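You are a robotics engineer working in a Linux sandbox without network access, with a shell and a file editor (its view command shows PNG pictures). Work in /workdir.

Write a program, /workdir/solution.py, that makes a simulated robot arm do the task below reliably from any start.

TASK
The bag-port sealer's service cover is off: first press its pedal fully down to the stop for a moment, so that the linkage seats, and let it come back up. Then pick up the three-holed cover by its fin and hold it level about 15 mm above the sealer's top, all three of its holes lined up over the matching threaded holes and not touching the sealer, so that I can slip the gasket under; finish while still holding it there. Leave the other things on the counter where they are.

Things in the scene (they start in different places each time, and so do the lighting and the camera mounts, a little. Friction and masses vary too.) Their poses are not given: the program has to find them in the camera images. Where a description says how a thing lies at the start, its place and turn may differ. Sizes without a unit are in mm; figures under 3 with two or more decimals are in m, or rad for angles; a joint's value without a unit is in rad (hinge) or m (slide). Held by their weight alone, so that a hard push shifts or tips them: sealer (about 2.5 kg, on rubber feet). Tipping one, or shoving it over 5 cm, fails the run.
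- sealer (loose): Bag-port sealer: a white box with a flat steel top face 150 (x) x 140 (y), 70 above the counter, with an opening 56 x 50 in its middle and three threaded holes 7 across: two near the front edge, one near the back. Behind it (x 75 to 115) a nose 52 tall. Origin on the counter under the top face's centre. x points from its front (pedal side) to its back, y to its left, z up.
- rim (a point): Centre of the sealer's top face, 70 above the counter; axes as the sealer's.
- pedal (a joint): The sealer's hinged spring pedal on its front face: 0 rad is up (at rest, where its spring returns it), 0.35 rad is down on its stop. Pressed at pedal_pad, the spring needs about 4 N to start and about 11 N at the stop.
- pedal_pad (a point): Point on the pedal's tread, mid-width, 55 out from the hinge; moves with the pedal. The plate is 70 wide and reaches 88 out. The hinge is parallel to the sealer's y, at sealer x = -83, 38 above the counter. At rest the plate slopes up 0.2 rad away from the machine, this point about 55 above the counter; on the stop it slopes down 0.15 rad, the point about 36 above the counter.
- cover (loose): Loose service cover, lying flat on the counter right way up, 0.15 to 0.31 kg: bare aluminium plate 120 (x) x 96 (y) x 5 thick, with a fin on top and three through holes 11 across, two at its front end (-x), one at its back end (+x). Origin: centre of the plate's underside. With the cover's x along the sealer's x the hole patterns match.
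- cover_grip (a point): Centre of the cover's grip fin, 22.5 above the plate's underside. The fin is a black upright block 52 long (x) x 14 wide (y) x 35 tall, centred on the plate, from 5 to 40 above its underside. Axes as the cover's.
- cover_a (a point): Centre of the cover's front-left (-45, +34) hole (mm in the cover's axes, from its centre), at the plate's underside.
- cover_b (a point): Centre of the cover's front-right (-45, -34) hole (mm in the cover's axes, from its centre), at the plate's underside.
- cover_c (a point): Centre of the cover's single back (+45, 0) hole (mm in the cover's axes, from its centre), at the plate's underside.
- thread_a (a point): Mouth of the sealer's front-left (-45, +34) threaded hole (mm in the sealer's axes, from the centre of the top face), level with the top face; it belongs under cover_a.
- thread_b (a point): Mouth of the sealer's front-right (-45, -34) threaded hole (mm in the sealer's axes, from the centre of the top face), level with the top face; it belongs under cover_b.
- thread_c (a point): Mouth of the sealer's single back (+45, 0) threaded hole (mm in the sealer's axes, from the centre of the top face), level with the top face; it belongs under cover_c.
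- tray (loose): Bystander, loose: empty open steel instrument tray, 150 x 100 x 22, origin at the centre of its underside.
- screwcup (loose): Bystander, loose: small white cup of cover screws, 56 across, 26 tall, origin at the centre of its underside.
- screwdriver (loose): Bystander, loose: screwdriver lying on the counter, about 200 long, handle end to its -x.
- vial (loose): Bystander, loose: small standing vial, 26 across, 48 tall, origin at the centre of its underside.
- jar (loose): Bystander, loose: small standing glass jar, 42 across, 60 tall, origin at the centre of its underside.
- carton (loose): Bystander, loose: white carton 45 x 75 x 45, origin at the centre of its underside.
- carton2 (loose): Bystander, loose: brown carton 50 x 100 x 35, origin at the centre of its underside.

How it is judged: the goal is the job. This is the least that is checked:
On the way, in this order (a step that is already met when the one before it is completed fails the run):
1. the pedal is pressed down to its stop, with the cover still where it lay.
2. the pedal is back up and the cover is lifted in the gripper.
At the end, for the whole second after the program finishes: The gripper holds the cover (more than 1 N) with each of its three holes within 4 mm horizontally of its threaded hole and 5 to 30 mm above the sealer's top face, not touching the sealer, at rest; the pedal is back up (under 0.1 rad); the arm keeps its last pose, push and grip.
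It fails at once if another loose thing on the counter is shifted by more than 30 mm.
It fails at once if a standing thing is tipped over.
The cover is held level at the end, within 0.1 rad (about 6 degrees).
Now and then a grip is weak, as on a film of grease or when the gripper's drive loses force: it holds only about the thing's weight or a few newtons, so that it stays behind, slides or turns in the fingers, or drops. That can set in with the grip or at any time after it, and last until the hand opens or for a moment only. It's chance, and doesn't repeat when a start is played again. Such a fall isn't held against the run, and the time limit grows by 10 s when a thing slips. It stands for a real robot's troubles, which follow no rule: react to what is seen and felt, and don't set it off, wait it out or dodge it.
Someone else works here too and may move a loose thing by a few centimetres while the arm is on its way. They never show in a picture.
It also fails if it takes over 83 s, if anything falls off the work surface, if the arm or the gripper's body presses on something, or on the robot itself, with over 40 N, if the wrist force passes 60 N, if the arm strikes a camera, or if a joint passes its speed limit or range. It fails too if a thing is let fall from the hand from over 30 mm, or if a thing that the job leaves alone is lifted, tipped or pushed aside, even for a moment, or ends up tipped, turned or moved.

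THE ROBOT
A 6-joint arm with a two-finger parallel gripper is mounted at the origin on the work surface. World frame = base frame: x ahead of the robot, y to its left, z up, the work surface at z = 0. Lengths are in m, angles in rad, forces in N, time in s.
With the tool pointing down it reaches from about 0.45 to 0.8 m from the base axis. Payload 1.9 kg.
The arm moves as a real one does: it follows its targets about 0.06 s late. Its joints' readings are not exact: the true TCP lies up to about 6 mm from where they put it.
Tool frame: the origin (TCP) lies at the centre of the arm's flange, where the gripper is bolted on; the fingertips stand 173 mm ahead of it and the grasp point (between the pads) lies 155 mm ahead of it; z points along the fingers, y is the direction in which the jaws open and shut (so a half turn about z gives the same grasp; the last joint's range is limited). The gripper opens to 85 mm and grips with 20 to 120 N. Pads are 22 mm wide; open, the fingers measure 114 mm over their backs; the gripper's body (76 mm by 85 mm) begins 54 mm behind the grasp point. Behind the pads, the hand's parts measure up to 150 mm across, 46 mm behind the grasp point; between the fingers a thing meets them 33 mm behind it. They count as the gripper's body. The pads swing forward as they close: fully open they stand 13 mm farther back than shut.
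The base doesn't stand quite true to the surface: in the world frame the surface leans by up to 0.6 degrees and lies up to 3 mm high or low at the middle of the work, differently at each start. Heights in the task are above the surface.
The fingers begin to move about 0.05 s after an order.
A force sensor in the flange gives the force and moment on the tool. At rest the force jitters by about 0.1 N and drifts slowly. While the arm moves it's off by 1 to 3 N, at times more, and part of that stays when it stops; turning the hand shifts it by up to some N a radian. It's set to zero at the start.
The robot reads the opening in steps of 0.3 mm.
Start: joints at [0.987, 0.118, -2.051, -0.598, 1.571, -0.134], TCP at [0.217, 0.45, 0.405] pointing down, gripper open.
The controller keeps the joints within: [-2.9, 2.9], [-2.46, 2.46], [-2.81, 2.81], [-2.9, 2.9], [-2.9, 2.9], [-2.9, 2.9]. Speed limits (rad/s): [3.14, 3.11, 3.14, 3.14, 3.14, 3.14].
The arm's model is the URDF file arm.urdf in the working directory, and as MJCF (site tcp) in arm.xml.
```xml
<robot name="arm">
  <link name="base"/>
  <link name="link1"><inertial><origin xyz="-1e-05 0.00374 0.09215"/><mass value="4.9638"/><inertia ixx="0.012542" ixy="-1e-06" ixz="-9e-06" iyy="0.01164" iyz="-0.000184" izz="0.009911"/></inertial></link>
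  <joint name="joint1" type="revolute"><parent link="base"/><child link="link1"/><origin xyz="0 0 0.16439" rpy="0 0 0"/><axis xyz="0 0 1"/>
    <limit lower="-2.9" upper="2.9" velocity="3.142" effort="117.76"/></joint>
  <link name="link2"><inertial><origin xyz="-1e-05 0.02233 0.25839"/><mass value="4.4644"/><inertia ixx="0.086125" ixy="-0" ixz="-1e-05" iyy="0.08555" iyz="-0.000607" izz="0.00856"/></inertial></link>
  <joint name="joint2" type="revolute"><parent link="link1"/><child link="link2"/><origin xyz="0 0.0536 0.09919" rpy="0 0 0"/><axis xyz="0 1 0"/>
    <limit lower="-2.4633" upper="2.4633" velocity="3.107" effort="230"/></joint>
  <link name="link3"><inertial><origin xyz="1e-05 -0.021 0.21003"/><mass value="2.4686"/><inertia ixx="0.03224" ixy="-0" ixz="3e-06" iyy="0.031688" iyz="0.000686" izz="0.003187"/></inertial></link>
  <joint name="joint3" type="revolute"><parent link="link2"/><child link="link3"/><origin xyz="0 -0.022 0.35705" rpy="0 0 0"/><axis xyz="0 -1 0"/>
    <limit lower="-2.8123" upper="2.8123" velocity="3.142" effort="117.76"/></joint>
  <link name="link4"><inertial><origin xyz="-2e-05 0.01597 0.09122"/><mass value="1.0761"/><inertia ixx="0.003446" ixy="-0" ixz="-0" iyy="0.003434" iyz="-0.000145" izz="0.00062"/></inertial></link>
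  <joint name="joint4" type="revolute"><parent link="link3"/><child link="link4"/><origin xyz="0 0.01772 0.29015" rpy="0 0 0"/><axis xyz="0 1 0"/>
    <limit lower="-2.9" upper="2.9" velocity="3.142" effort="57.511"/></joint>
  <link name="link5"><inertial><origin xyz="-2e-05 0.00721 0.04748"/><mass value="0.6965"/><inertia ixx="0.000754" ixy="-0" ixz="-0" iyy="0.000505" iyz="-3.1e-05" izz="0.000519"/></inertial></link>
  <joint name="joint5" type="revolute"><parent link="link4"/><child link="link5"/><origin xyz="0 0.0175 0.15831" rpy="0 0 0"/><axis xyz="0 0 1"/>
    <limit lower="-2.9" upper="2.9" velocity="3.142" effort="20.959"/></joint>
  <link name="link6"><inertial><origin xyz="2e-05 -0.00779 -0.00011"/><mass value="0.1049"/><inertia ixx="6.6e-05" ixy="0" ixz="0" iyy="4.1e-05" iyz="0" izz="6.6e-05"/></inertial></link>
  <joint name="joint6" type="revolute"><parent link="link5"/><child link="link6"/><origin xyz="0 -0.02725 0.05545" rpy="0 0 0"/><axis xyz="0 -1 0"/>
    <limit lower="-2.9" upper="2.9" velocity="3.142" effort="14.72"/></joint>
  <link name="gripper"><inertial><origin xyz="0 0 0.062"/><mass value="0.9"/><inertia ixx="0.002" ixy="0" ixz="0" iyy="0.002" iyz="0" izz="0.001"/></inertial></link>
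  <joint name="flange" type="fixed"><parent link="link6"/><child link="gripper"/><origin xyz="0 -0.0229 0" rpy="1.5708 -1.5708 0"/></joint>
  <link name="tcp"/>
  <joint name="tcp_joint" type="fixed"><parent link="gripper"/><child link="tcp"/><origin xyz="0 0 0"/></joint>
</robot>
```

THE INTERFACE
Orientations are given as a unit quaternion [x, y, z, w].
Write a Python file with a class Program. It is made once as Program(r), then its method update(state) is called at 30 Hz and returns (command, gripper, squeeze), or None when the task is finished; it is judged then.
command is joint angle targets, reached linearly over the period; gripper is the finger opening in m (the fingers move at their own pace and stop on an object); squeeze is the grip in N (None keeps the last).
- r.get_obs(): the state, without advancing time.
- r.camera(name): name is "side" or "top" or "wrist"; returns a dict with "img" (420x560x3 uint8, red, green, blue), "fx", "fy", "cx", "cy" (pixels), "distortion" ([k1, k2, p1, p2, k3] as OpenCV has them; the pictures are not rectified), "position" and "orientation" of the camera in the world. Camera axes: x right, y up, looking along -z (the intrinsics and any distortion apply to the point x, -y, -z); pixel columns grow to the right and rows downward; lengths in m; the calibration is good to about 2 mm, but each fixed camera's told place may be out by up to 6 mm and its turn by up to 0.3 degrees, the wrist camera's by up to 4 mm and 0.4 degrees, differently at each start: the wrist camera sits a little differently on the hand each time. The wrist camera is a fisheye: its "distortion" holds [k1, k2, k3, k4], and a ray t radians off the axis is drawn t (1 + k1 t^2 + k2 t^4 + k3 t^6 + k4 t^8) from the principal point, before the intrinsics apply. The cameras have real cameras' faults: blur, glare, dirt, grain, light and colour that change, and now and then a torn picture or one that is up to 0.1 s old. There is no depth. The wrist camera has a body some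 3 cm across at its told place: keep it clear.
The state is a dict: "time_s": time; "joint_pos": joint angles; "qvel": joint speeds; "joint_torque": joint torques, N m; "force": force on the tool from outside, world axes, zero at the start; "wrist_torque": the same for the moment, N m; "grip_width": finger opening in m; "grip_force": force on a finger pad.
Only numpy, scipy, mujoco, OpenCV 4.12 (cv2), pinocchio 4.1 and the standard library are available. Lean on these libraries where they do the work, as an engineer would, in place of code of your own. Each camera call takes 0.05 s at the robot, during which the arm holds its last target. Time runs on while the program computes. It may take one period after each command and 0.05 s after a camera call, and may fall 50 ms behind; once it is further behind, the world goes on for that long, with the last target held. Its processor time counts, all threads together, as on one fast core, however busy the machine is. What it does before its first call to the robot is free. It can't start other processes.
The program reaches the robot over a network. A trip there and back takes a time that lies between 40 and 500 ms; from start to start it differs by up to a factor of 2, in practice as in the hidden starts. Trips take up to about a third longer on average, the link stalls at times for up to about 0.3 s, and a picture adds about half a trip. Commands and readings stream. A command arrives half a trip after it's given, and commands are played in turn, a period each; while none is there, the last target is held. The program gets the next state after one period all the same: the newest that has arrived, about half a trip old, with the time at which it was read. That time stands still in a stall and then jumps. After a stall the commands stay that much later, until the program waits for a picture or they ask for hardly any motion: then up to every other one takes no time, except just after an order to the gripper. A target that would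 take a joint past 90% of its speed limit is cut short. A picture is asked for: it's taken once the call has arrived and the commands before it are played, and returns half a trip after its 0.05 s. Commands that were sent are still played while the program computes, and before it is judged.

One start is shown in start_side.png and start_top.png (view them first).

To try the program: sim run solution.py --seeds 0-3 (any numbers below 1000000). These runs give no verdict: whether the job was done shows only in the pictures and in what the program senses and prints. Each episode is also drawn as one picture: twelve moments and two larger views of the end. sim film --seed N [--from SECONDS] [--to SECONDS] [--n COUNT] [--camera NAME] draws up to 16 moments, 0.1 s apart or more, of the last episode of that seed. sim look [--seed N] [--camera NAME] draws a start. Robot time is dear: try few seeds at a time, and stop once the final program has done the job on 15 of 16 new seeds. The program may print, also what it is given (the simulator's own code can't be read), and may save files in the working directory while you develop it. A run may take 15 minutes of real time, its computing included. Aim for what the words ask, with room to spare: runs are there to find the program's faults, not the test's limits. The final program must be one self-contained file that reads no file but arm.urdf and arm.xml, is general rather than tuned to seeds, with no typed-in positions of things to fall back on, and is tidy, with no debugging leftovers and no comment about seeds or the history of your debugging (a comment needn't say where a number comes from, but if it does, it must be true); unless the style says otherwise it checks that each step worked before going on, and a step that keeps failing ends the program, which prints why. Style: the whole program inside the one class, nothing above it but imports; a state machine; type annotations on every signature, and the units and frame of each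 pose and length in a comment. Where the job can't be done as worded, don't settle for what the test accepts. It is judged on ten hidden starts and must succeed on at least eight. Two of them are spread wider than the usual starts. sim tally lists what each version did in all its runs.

View /workdir/start_side.png

View /workdir/start_top.png

```bash
cd /workdir; ls -la; cat arm.xml; sim --help; sim run --help; sim look --help; sim film --help; nproc; python -V
```

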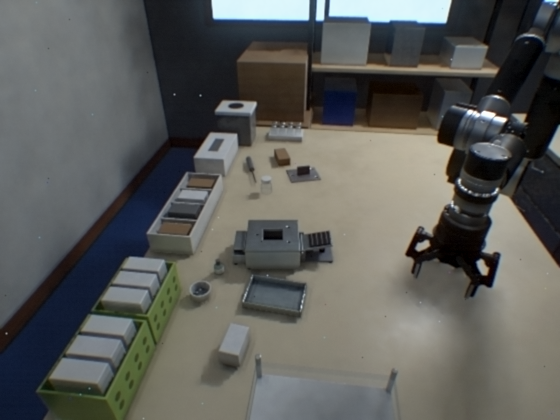

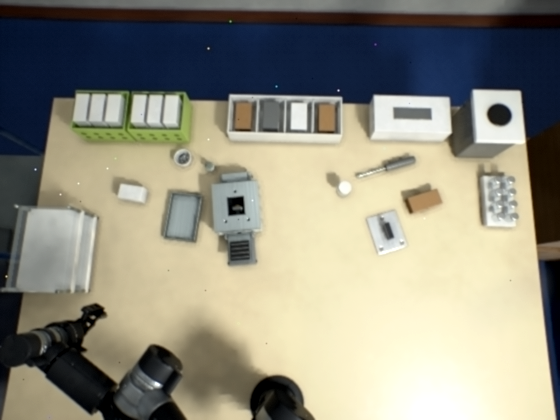

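```text
total 516
drwxr-xr-x  3 agent agent   4096 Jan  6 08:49 .
drwxr-xr-x 23 root  root    4096 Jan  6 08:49 ..
-rw-r--r--  1 agent agent   3033 Jan  1  1970 arm.urdf
-rw-r--r--  1 agent agent   2070 Jan  1  1970 arm.xml
drwxr-xr-x  2 agent agent   4096 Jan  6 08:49 pics
-rw-r--r--  1 agent agent 256366 Jan  1  1970 start_side.png
-rw-r--r--  1 agent agent 246516 Jan  1  1970 start_top.png
<mujoco model="arm">
  <compiler angle="radian" eulerseq="XYZ"/>
  <worldbody>
    <body name="link1" pos="0 0 0.16439" euler="0 0 0">
      <joint name="joint1" axis="0 0 1" range="-2.9 2.9" armature="2.7"/>
      <inertial pos="-1e-05 0.00374 0.09215" mass="4.9638" fullinertia="0.012542 0.01164 0.009911 -1e-06 -9e-06 -0.000184"/>
      <body name="link2" pos="0 0.0536 0.09919" euler="0 0 0">
        <joint name="joint2" axis="0 1 0" range="-2.4633 2.4633" armature="7.08"/>
        <inertial pos="-1e-05 0.02233 0.25839" mass="4.4644" fullinertia="0.086125 0.08555 0.00856 -0 -1e-05 -0.000607"/>
        <body name="link3" pos="0 -0.022 0.35705" euler="0 0 0">
          <joint name="joint3" axis="0 -1 0" range="-2.8123 2.8123" armature="2.45"/>
          <inertial pos="1e-05 -0.021 0.21003" mass="2.4686" fullinertia="0.03224 0.031688 0.003187 -0 3e-06 0.000686"/>
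          <body name="link4" pos="0 0.01772 0.29015" euler="0 0 0">
            <joint name="joint4" axis="0 1 0" range="-2.9 2.9" armature="0.511"/>
            <inertial pos="-2e-05 0.01597 0.09122" mass="1.0761" fullinertia="0.003446 0.003434 0.00062 -0 -0 -0.000145"/>
            <body name="link5" pos="0 0.0175 0.15831" euler="0 0 0">
              <joint name="joint5" axis="0 0 1" range="-2.9 2.9" armature="0.273"/>
              <inertial pos="-2e-05 0.00721 0.04748" mass="0.6965" fullinertia="0.000754 0.000505 0.000519 -0 -0 -3.1e-05"/>
              <body name="link6" pos="0 -0.02725 0.05545" euler="0 0 0">
                <joint name="joint6" axis="0 -1 0" range="-2.9 2.9" armature="0.228"/>
                <inertial pos="2e-05 -0.00779 -0.00011" mass="0.1049" fullinertia="6.6e-05 4.1e-05 6.6e-05 0 0 0"/>
                <body name="gripper" pos="0 -0.0229 0" euler="1.5708 -1.5708 0">
                  <inertial pos="0 0 0.062" mass="0.9" diaginertia="0.002 0.002 0.001"/>
                  <site name="tcp" pos="0 0 0"/>
                </body>
              </body>
            </body>
          </body>
        </body>
      </body>
    </body>
  </worldbody>
</mujoco>usage: sim [-h] {run,look,film,tally} ...

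positional arguments:
  {run,look,film,tally}

options:
  -h, --help            show this help message and exit
usage: sim run [-h] [--seeds SEEDS] [--film] program

positional arguments:
  program

options:
  -h, --help     show this help message and exit
  --seeds SEEDS
  --film
usage: sim look [-h] [--seed SEED] [--camera CAMERA]

options:
  -h, --help       show this help message and exit
  --seed SEED
  --camera CAMERA
usage: sim film [-h] [--seed SEED] [--from START] [--to STOP] [--n N]
                [--camera CAMERA]

options:
  -h, --help       show this help message and exit
  --seed SEED
  --from START
  --to STOP
  --n N
  --camera CAMERA
4
Python 3.13.15
```

```bash
cd /workdir; for s in 0 1 2 3 4 5; do sim look --seed $s --camera top; done; sim look --seed 0 --camera wrist; sim look --seed 0; ls -la pics; pip list 2>/dev/null | head -50
```

```text
picture: /workdir/pics/look_1.png
picture: /workdir/pics/look_2.png
picture: /workdir/pics/look_3.png
picture: /workdir/pics/look_4.png
picture: /workdir/pics/look_5.png
picture: /workdir/pics/look_6.png
picture: /workdir/pics/look_7.png
picture: /workdir/pics/look_8.png
total 1928
drwxr-xr-x 2 agent agent   4096 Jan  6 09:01 .
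drwxr-xr-x 3 agent agent   4096 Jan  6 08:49 ..
-rw-r--r-- 1 agent agent 248348 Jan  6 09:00 look_1.png
-rw-r--r-- 1 agent agent 250802 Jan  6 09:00 look_2.png
-rw-r--r-- 1 agent agent 261944 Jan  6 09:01 look_3.png
-rw-r--r-- 1 agent agent 249274 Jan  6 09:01 look_4.png
-rw-r--r-- 1 agent agent 239982 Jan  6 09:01 look_5.png
-rw-r--r-- 1 agent agent 248876 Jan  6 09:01 look_6.png
-rw-r--r-- 1 agent agent 198513 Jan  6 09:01 look_7.png
-rw-r--r-- 1 agent agent 254174 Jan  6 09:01 look_8.png
```

```bash
cd /workdir; python -c "
import cv2,numpy as np
I=[cv2.imread(f'pics/look_{i}.png') for i in range(1,9)]
print([i.shape for i in I])
cv2.imwrite('m.png',np.vstack([np.hstack(I[0:3]),np.hstack(I[3:6]),np.hstack(I[6:8]+[I[0]*0])]))"
```

View /workdir/m.png

```text
[(420, 560, 3), (420, 560, 3), (420, 560, 3), (420, 560, 3), (420, 560, 3), (420, 560, 3), (420, 560, 3), (420, 560, 3)]
```

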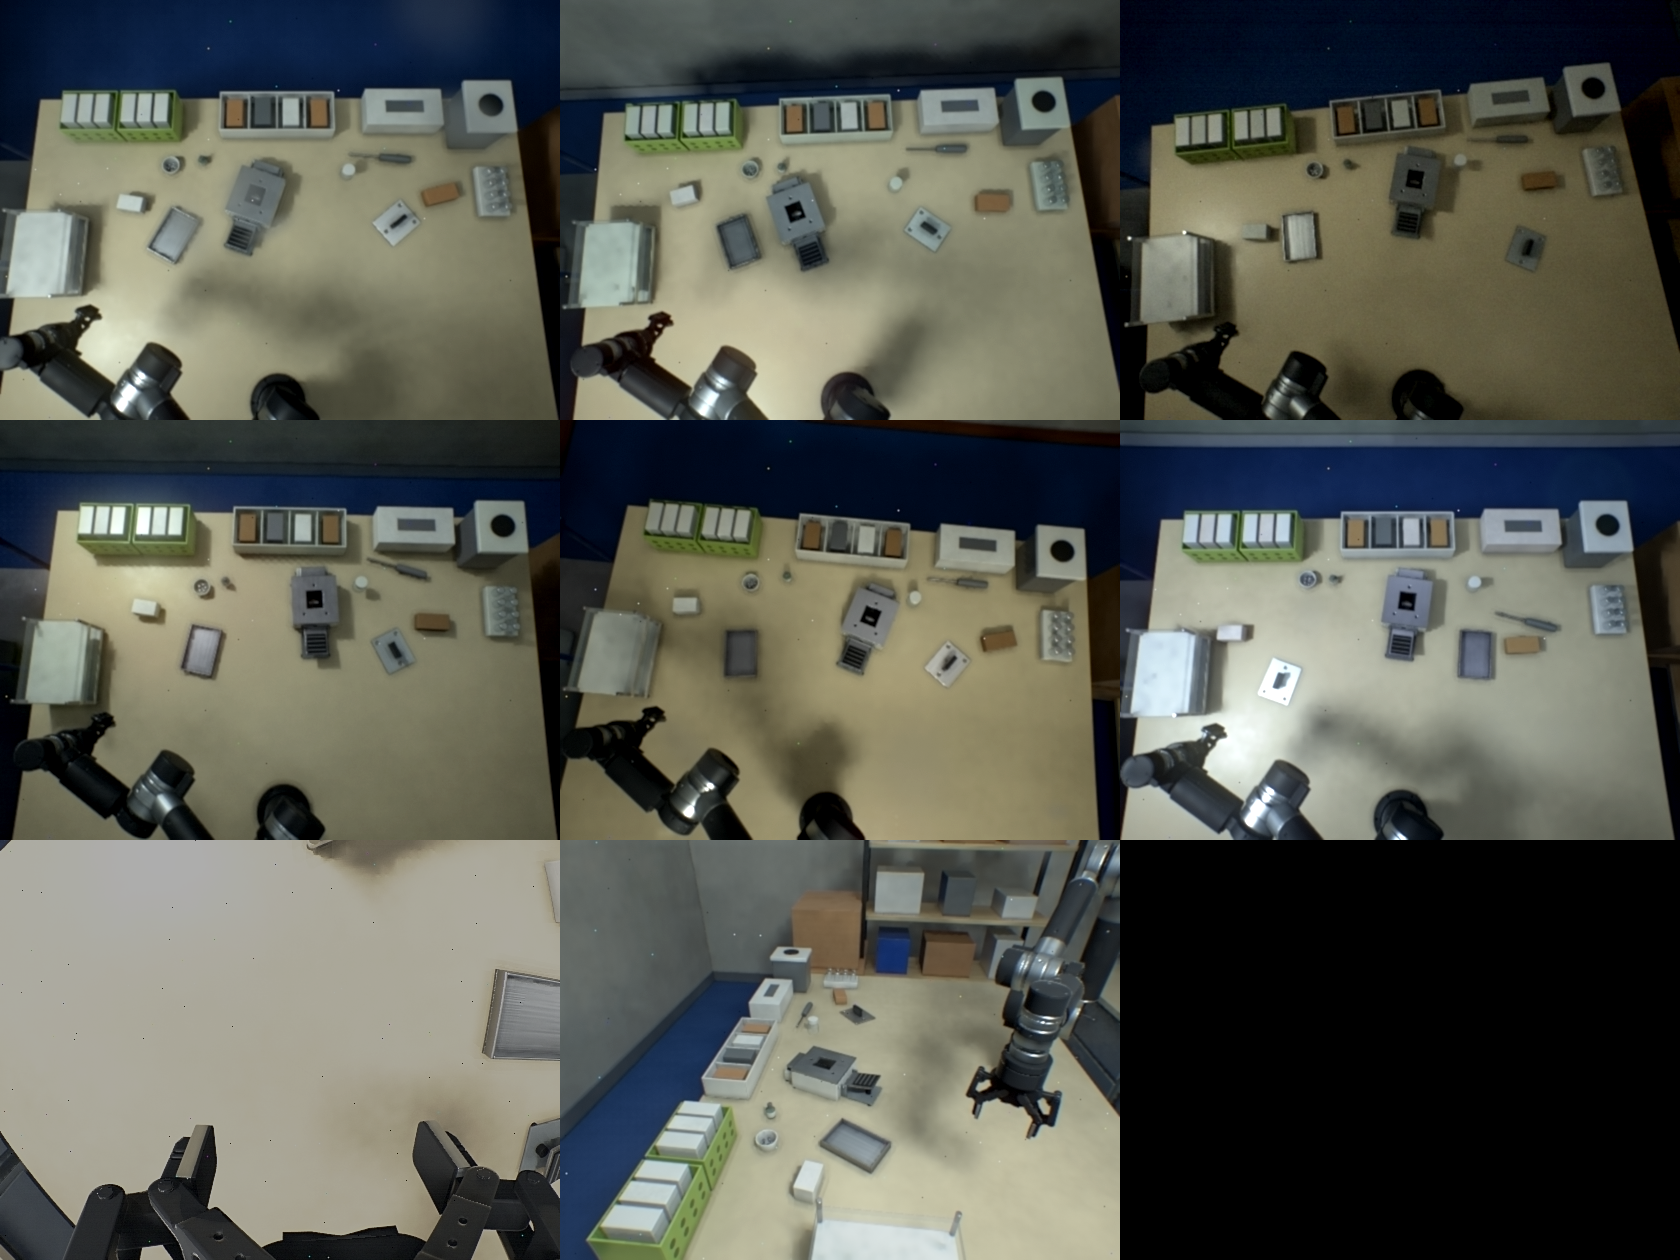

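```bash
cd /workdir; mkdir -p d; cat > probe.py <<'E'
import numpy as np, pickle, time, os
class Program:
    def __init__(s,r):
        s.r=r; s.n=0
    def update(s,st):
        s.n+=1
        if s.n==1:
            print(st); s.q=np.array(st['joint_pos'])
            D={}
            for c in ['top','side','wrist']:
                D[c]=s.r.camera(c); print(c,{k:v for k,v in D[c].items() if k!='img'}, s.r.get_obs()['time_s'])
            D['st']=st
            pickle.dump(D,open('d/p0.pkl','wb')); print(os.getcwd())
        print(st['time_s'],end=' ')
        if s.n>20: return None
        return s.q,0.085,None
E
time sim run probe.py --seeds 0; ls d
```

```text
seed 0: ran (2.73 s)
  peaks (forces smoothed over 0.04 s; joint_speed as a share of its limit): {'wrist_N': 0.02, 'joint_speed': 0.0}
  printed:
    {'time_s': 0.0, 'joint_pos': array([ 0.98698931,  0.11820683, -2.05135682, -0.59755715,  1.57080022,
           -0.1340314 ]), 'qvel': array([ 1.67575053e-03, -1.11276095e-03, -3.62022163e-03, -2.02174003e-03,
           -2.91598730e-03, -1.15795939e-06]), 'joint_torque': array([-1.74361803e-02, -1.88643774e+01,  1.82660392e+01, -4.40304963e+00,
           -5.81189727e-03,  1.04036735e-02]), 'force': array([0., 0., 0.]), 'wrist_torque': array([-3.43765761e-05, -4.83689408e-04,  2.92588753e-04]), 'grip_force': 0.0, 'grip_width': 0.085344}
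    top {'fx': 384.8016666666667, 'fy': 384.8016666666667, 'cx': 279.5, 'cy': 209.5, 'distortion': array([-0.05,  0.06,  0.  ,  0.  ,  0.  ]), 'position': array([ 0.33025445, -0.00978416,  1.19310622]), 'orientation': array([-0.0714135 ,  0.06920883,  0.70629467, -0.70089805])} 0.175
    side {'fx': 370.055, 'fy': 370.055, 'cx': 279.5, 'cy': 209.5, 'distortion': array([-0.05,  0.06,  0.  ,  0.  ,  0.  ]), 'position': array([0.47219787, 0.9570823 , 0.72664181]), 'orientation': array([-0.01600544,  0.46781094,  0.8823741 , -0.04809042])} 0.3917
    wrist {'fx': 366.8875, 'fy': 366.625, 'cx': 279.5, 'cy': 209.5, 'distortion': array([-0.012,  0.   ,  0.   ,  0.   ]), 'position': array([0.24033814, 0.52930837, 0.37298735]), 'orientation': array([-0.15786314,  0.03671522, -0.22059385,  0.96180537])} 0.625
    /workdir
    0.0 0.6667 0.6833 0.7167 0.7167 0.7833 0.8333 0.8667 0.9 0.925 0.95 1.0 1.0333 1.0583 1.1 1.1167 1.1667 1.1917 1.225 1.2667 1.3 
seed 0 drawn, picture: /workdir/pics/film_1_0.png
1 run
p0.pkl

real	0m7.330s
user	0m0.032s
sys	0m0.017s
```

```bash
cd /workdir; cat > k.py <<'E'
import numpy as np, mujoco, pickle
from scipy.spatial.transform import Rotation as R
np.set_printoptions(precision=4,suppress=True)
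m=mujoco.MjModel.from_xml_path('arm.xml'); d=mujoco.MjData(m)
def fk(q):
    d.qpos[:]=q; mujoco.mj_kinematics(m,d); T=np.eye(4); T[:3,:3]=d.site_xmat[0].reshape(3,3); T[:3,3]=d.site_xpos[0]; return T
def cam(c):
    T=np.eye(4); T[:3,:3]=R.from_quat(c['orientation']).as_matrix()@np.diag([1,-1,-1]); T[:3,3]=c['position']; return T
if __name__=='__main__':
    D=pickle.load(open('d/p0.pkl','rb'))
    T=fk(D['st']['joint_pos']); print(T); print(np.linalg.inv(T)@cam(D['wrist']))
E
python k.py
```

View /workdir/pics/film_1_0.png

```text
[[ 0.4348  0.9005 -0.0007  0.2174]
 [ 0.9005 -0.4348 -0.001   0.4502]
 [-0.0012 -0.0002 -1.      0.4042]
 [ 0.      0.      0.      1.    ]]
[[-0.0013 -0.9478 -0.3187  0.0812]
 [ 1.     -0.001  -0.0012 -0.0137]
 [ 0.0008 -0.3187  0.9478  0.0311]
 [ 0.      0.      0.      1.    ]]
```

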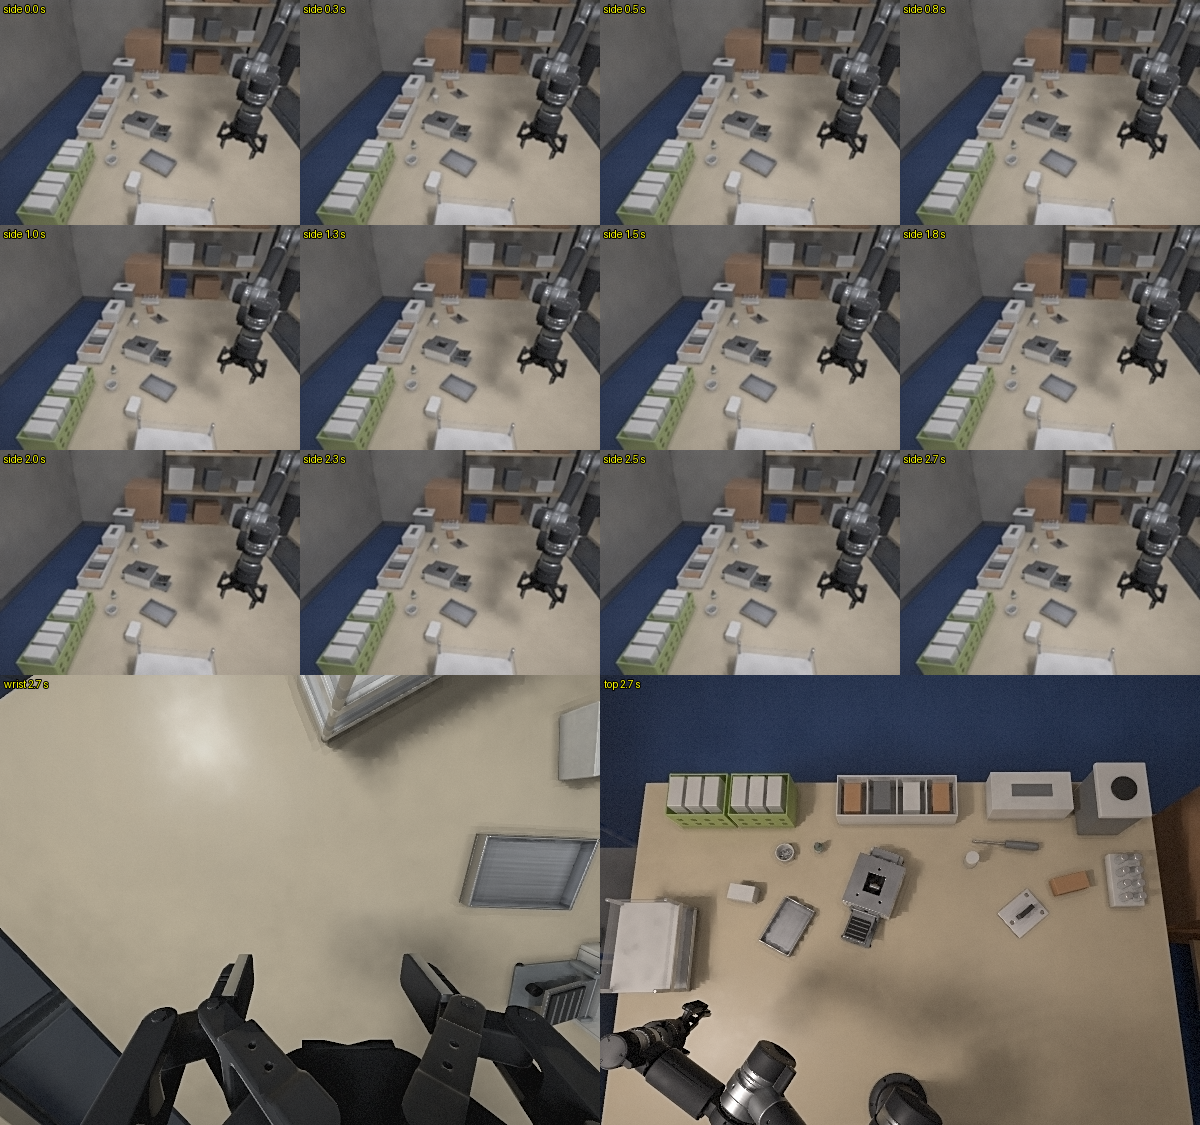

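```bash
cd /workdir; cat > r.py <<'E'
from k import *
import cv2
D=pickle.load(open('d/p0.pkl','rb'))
def rect(c,z,res=0.001):
    T=np.linalg.inv(cam(c)); K=np.array([[c['fx'],0,c['cx']],[0,c['fy'],c['cy']],[0,0,1]])
    X,Y=np.meshgrid(np.arange(0.9,0.3,-res),np.arange(0.6,-0.6,-res),indexing='ij')
    P=np.stack([X,Y,X*0+z],-1).reshape(-1,3)@T[:3,:3].T+T[:3,3]
    uv=cv2.projectPoints(P,np.zeros(3),np.zeros(3),K,c['distortion'])[0].reshape(*X.shape,2).astype('f4')
    return cv2.remap(c['img'][...,::-1].copy(),uv,None,cv2.INTER_CUBIC)
cv2.imwrite('m.png',np.vstack([rect(D['top'],0.07),rect(D['top'],0.005)]))
E
python r.py
```

View /workdir/m.png

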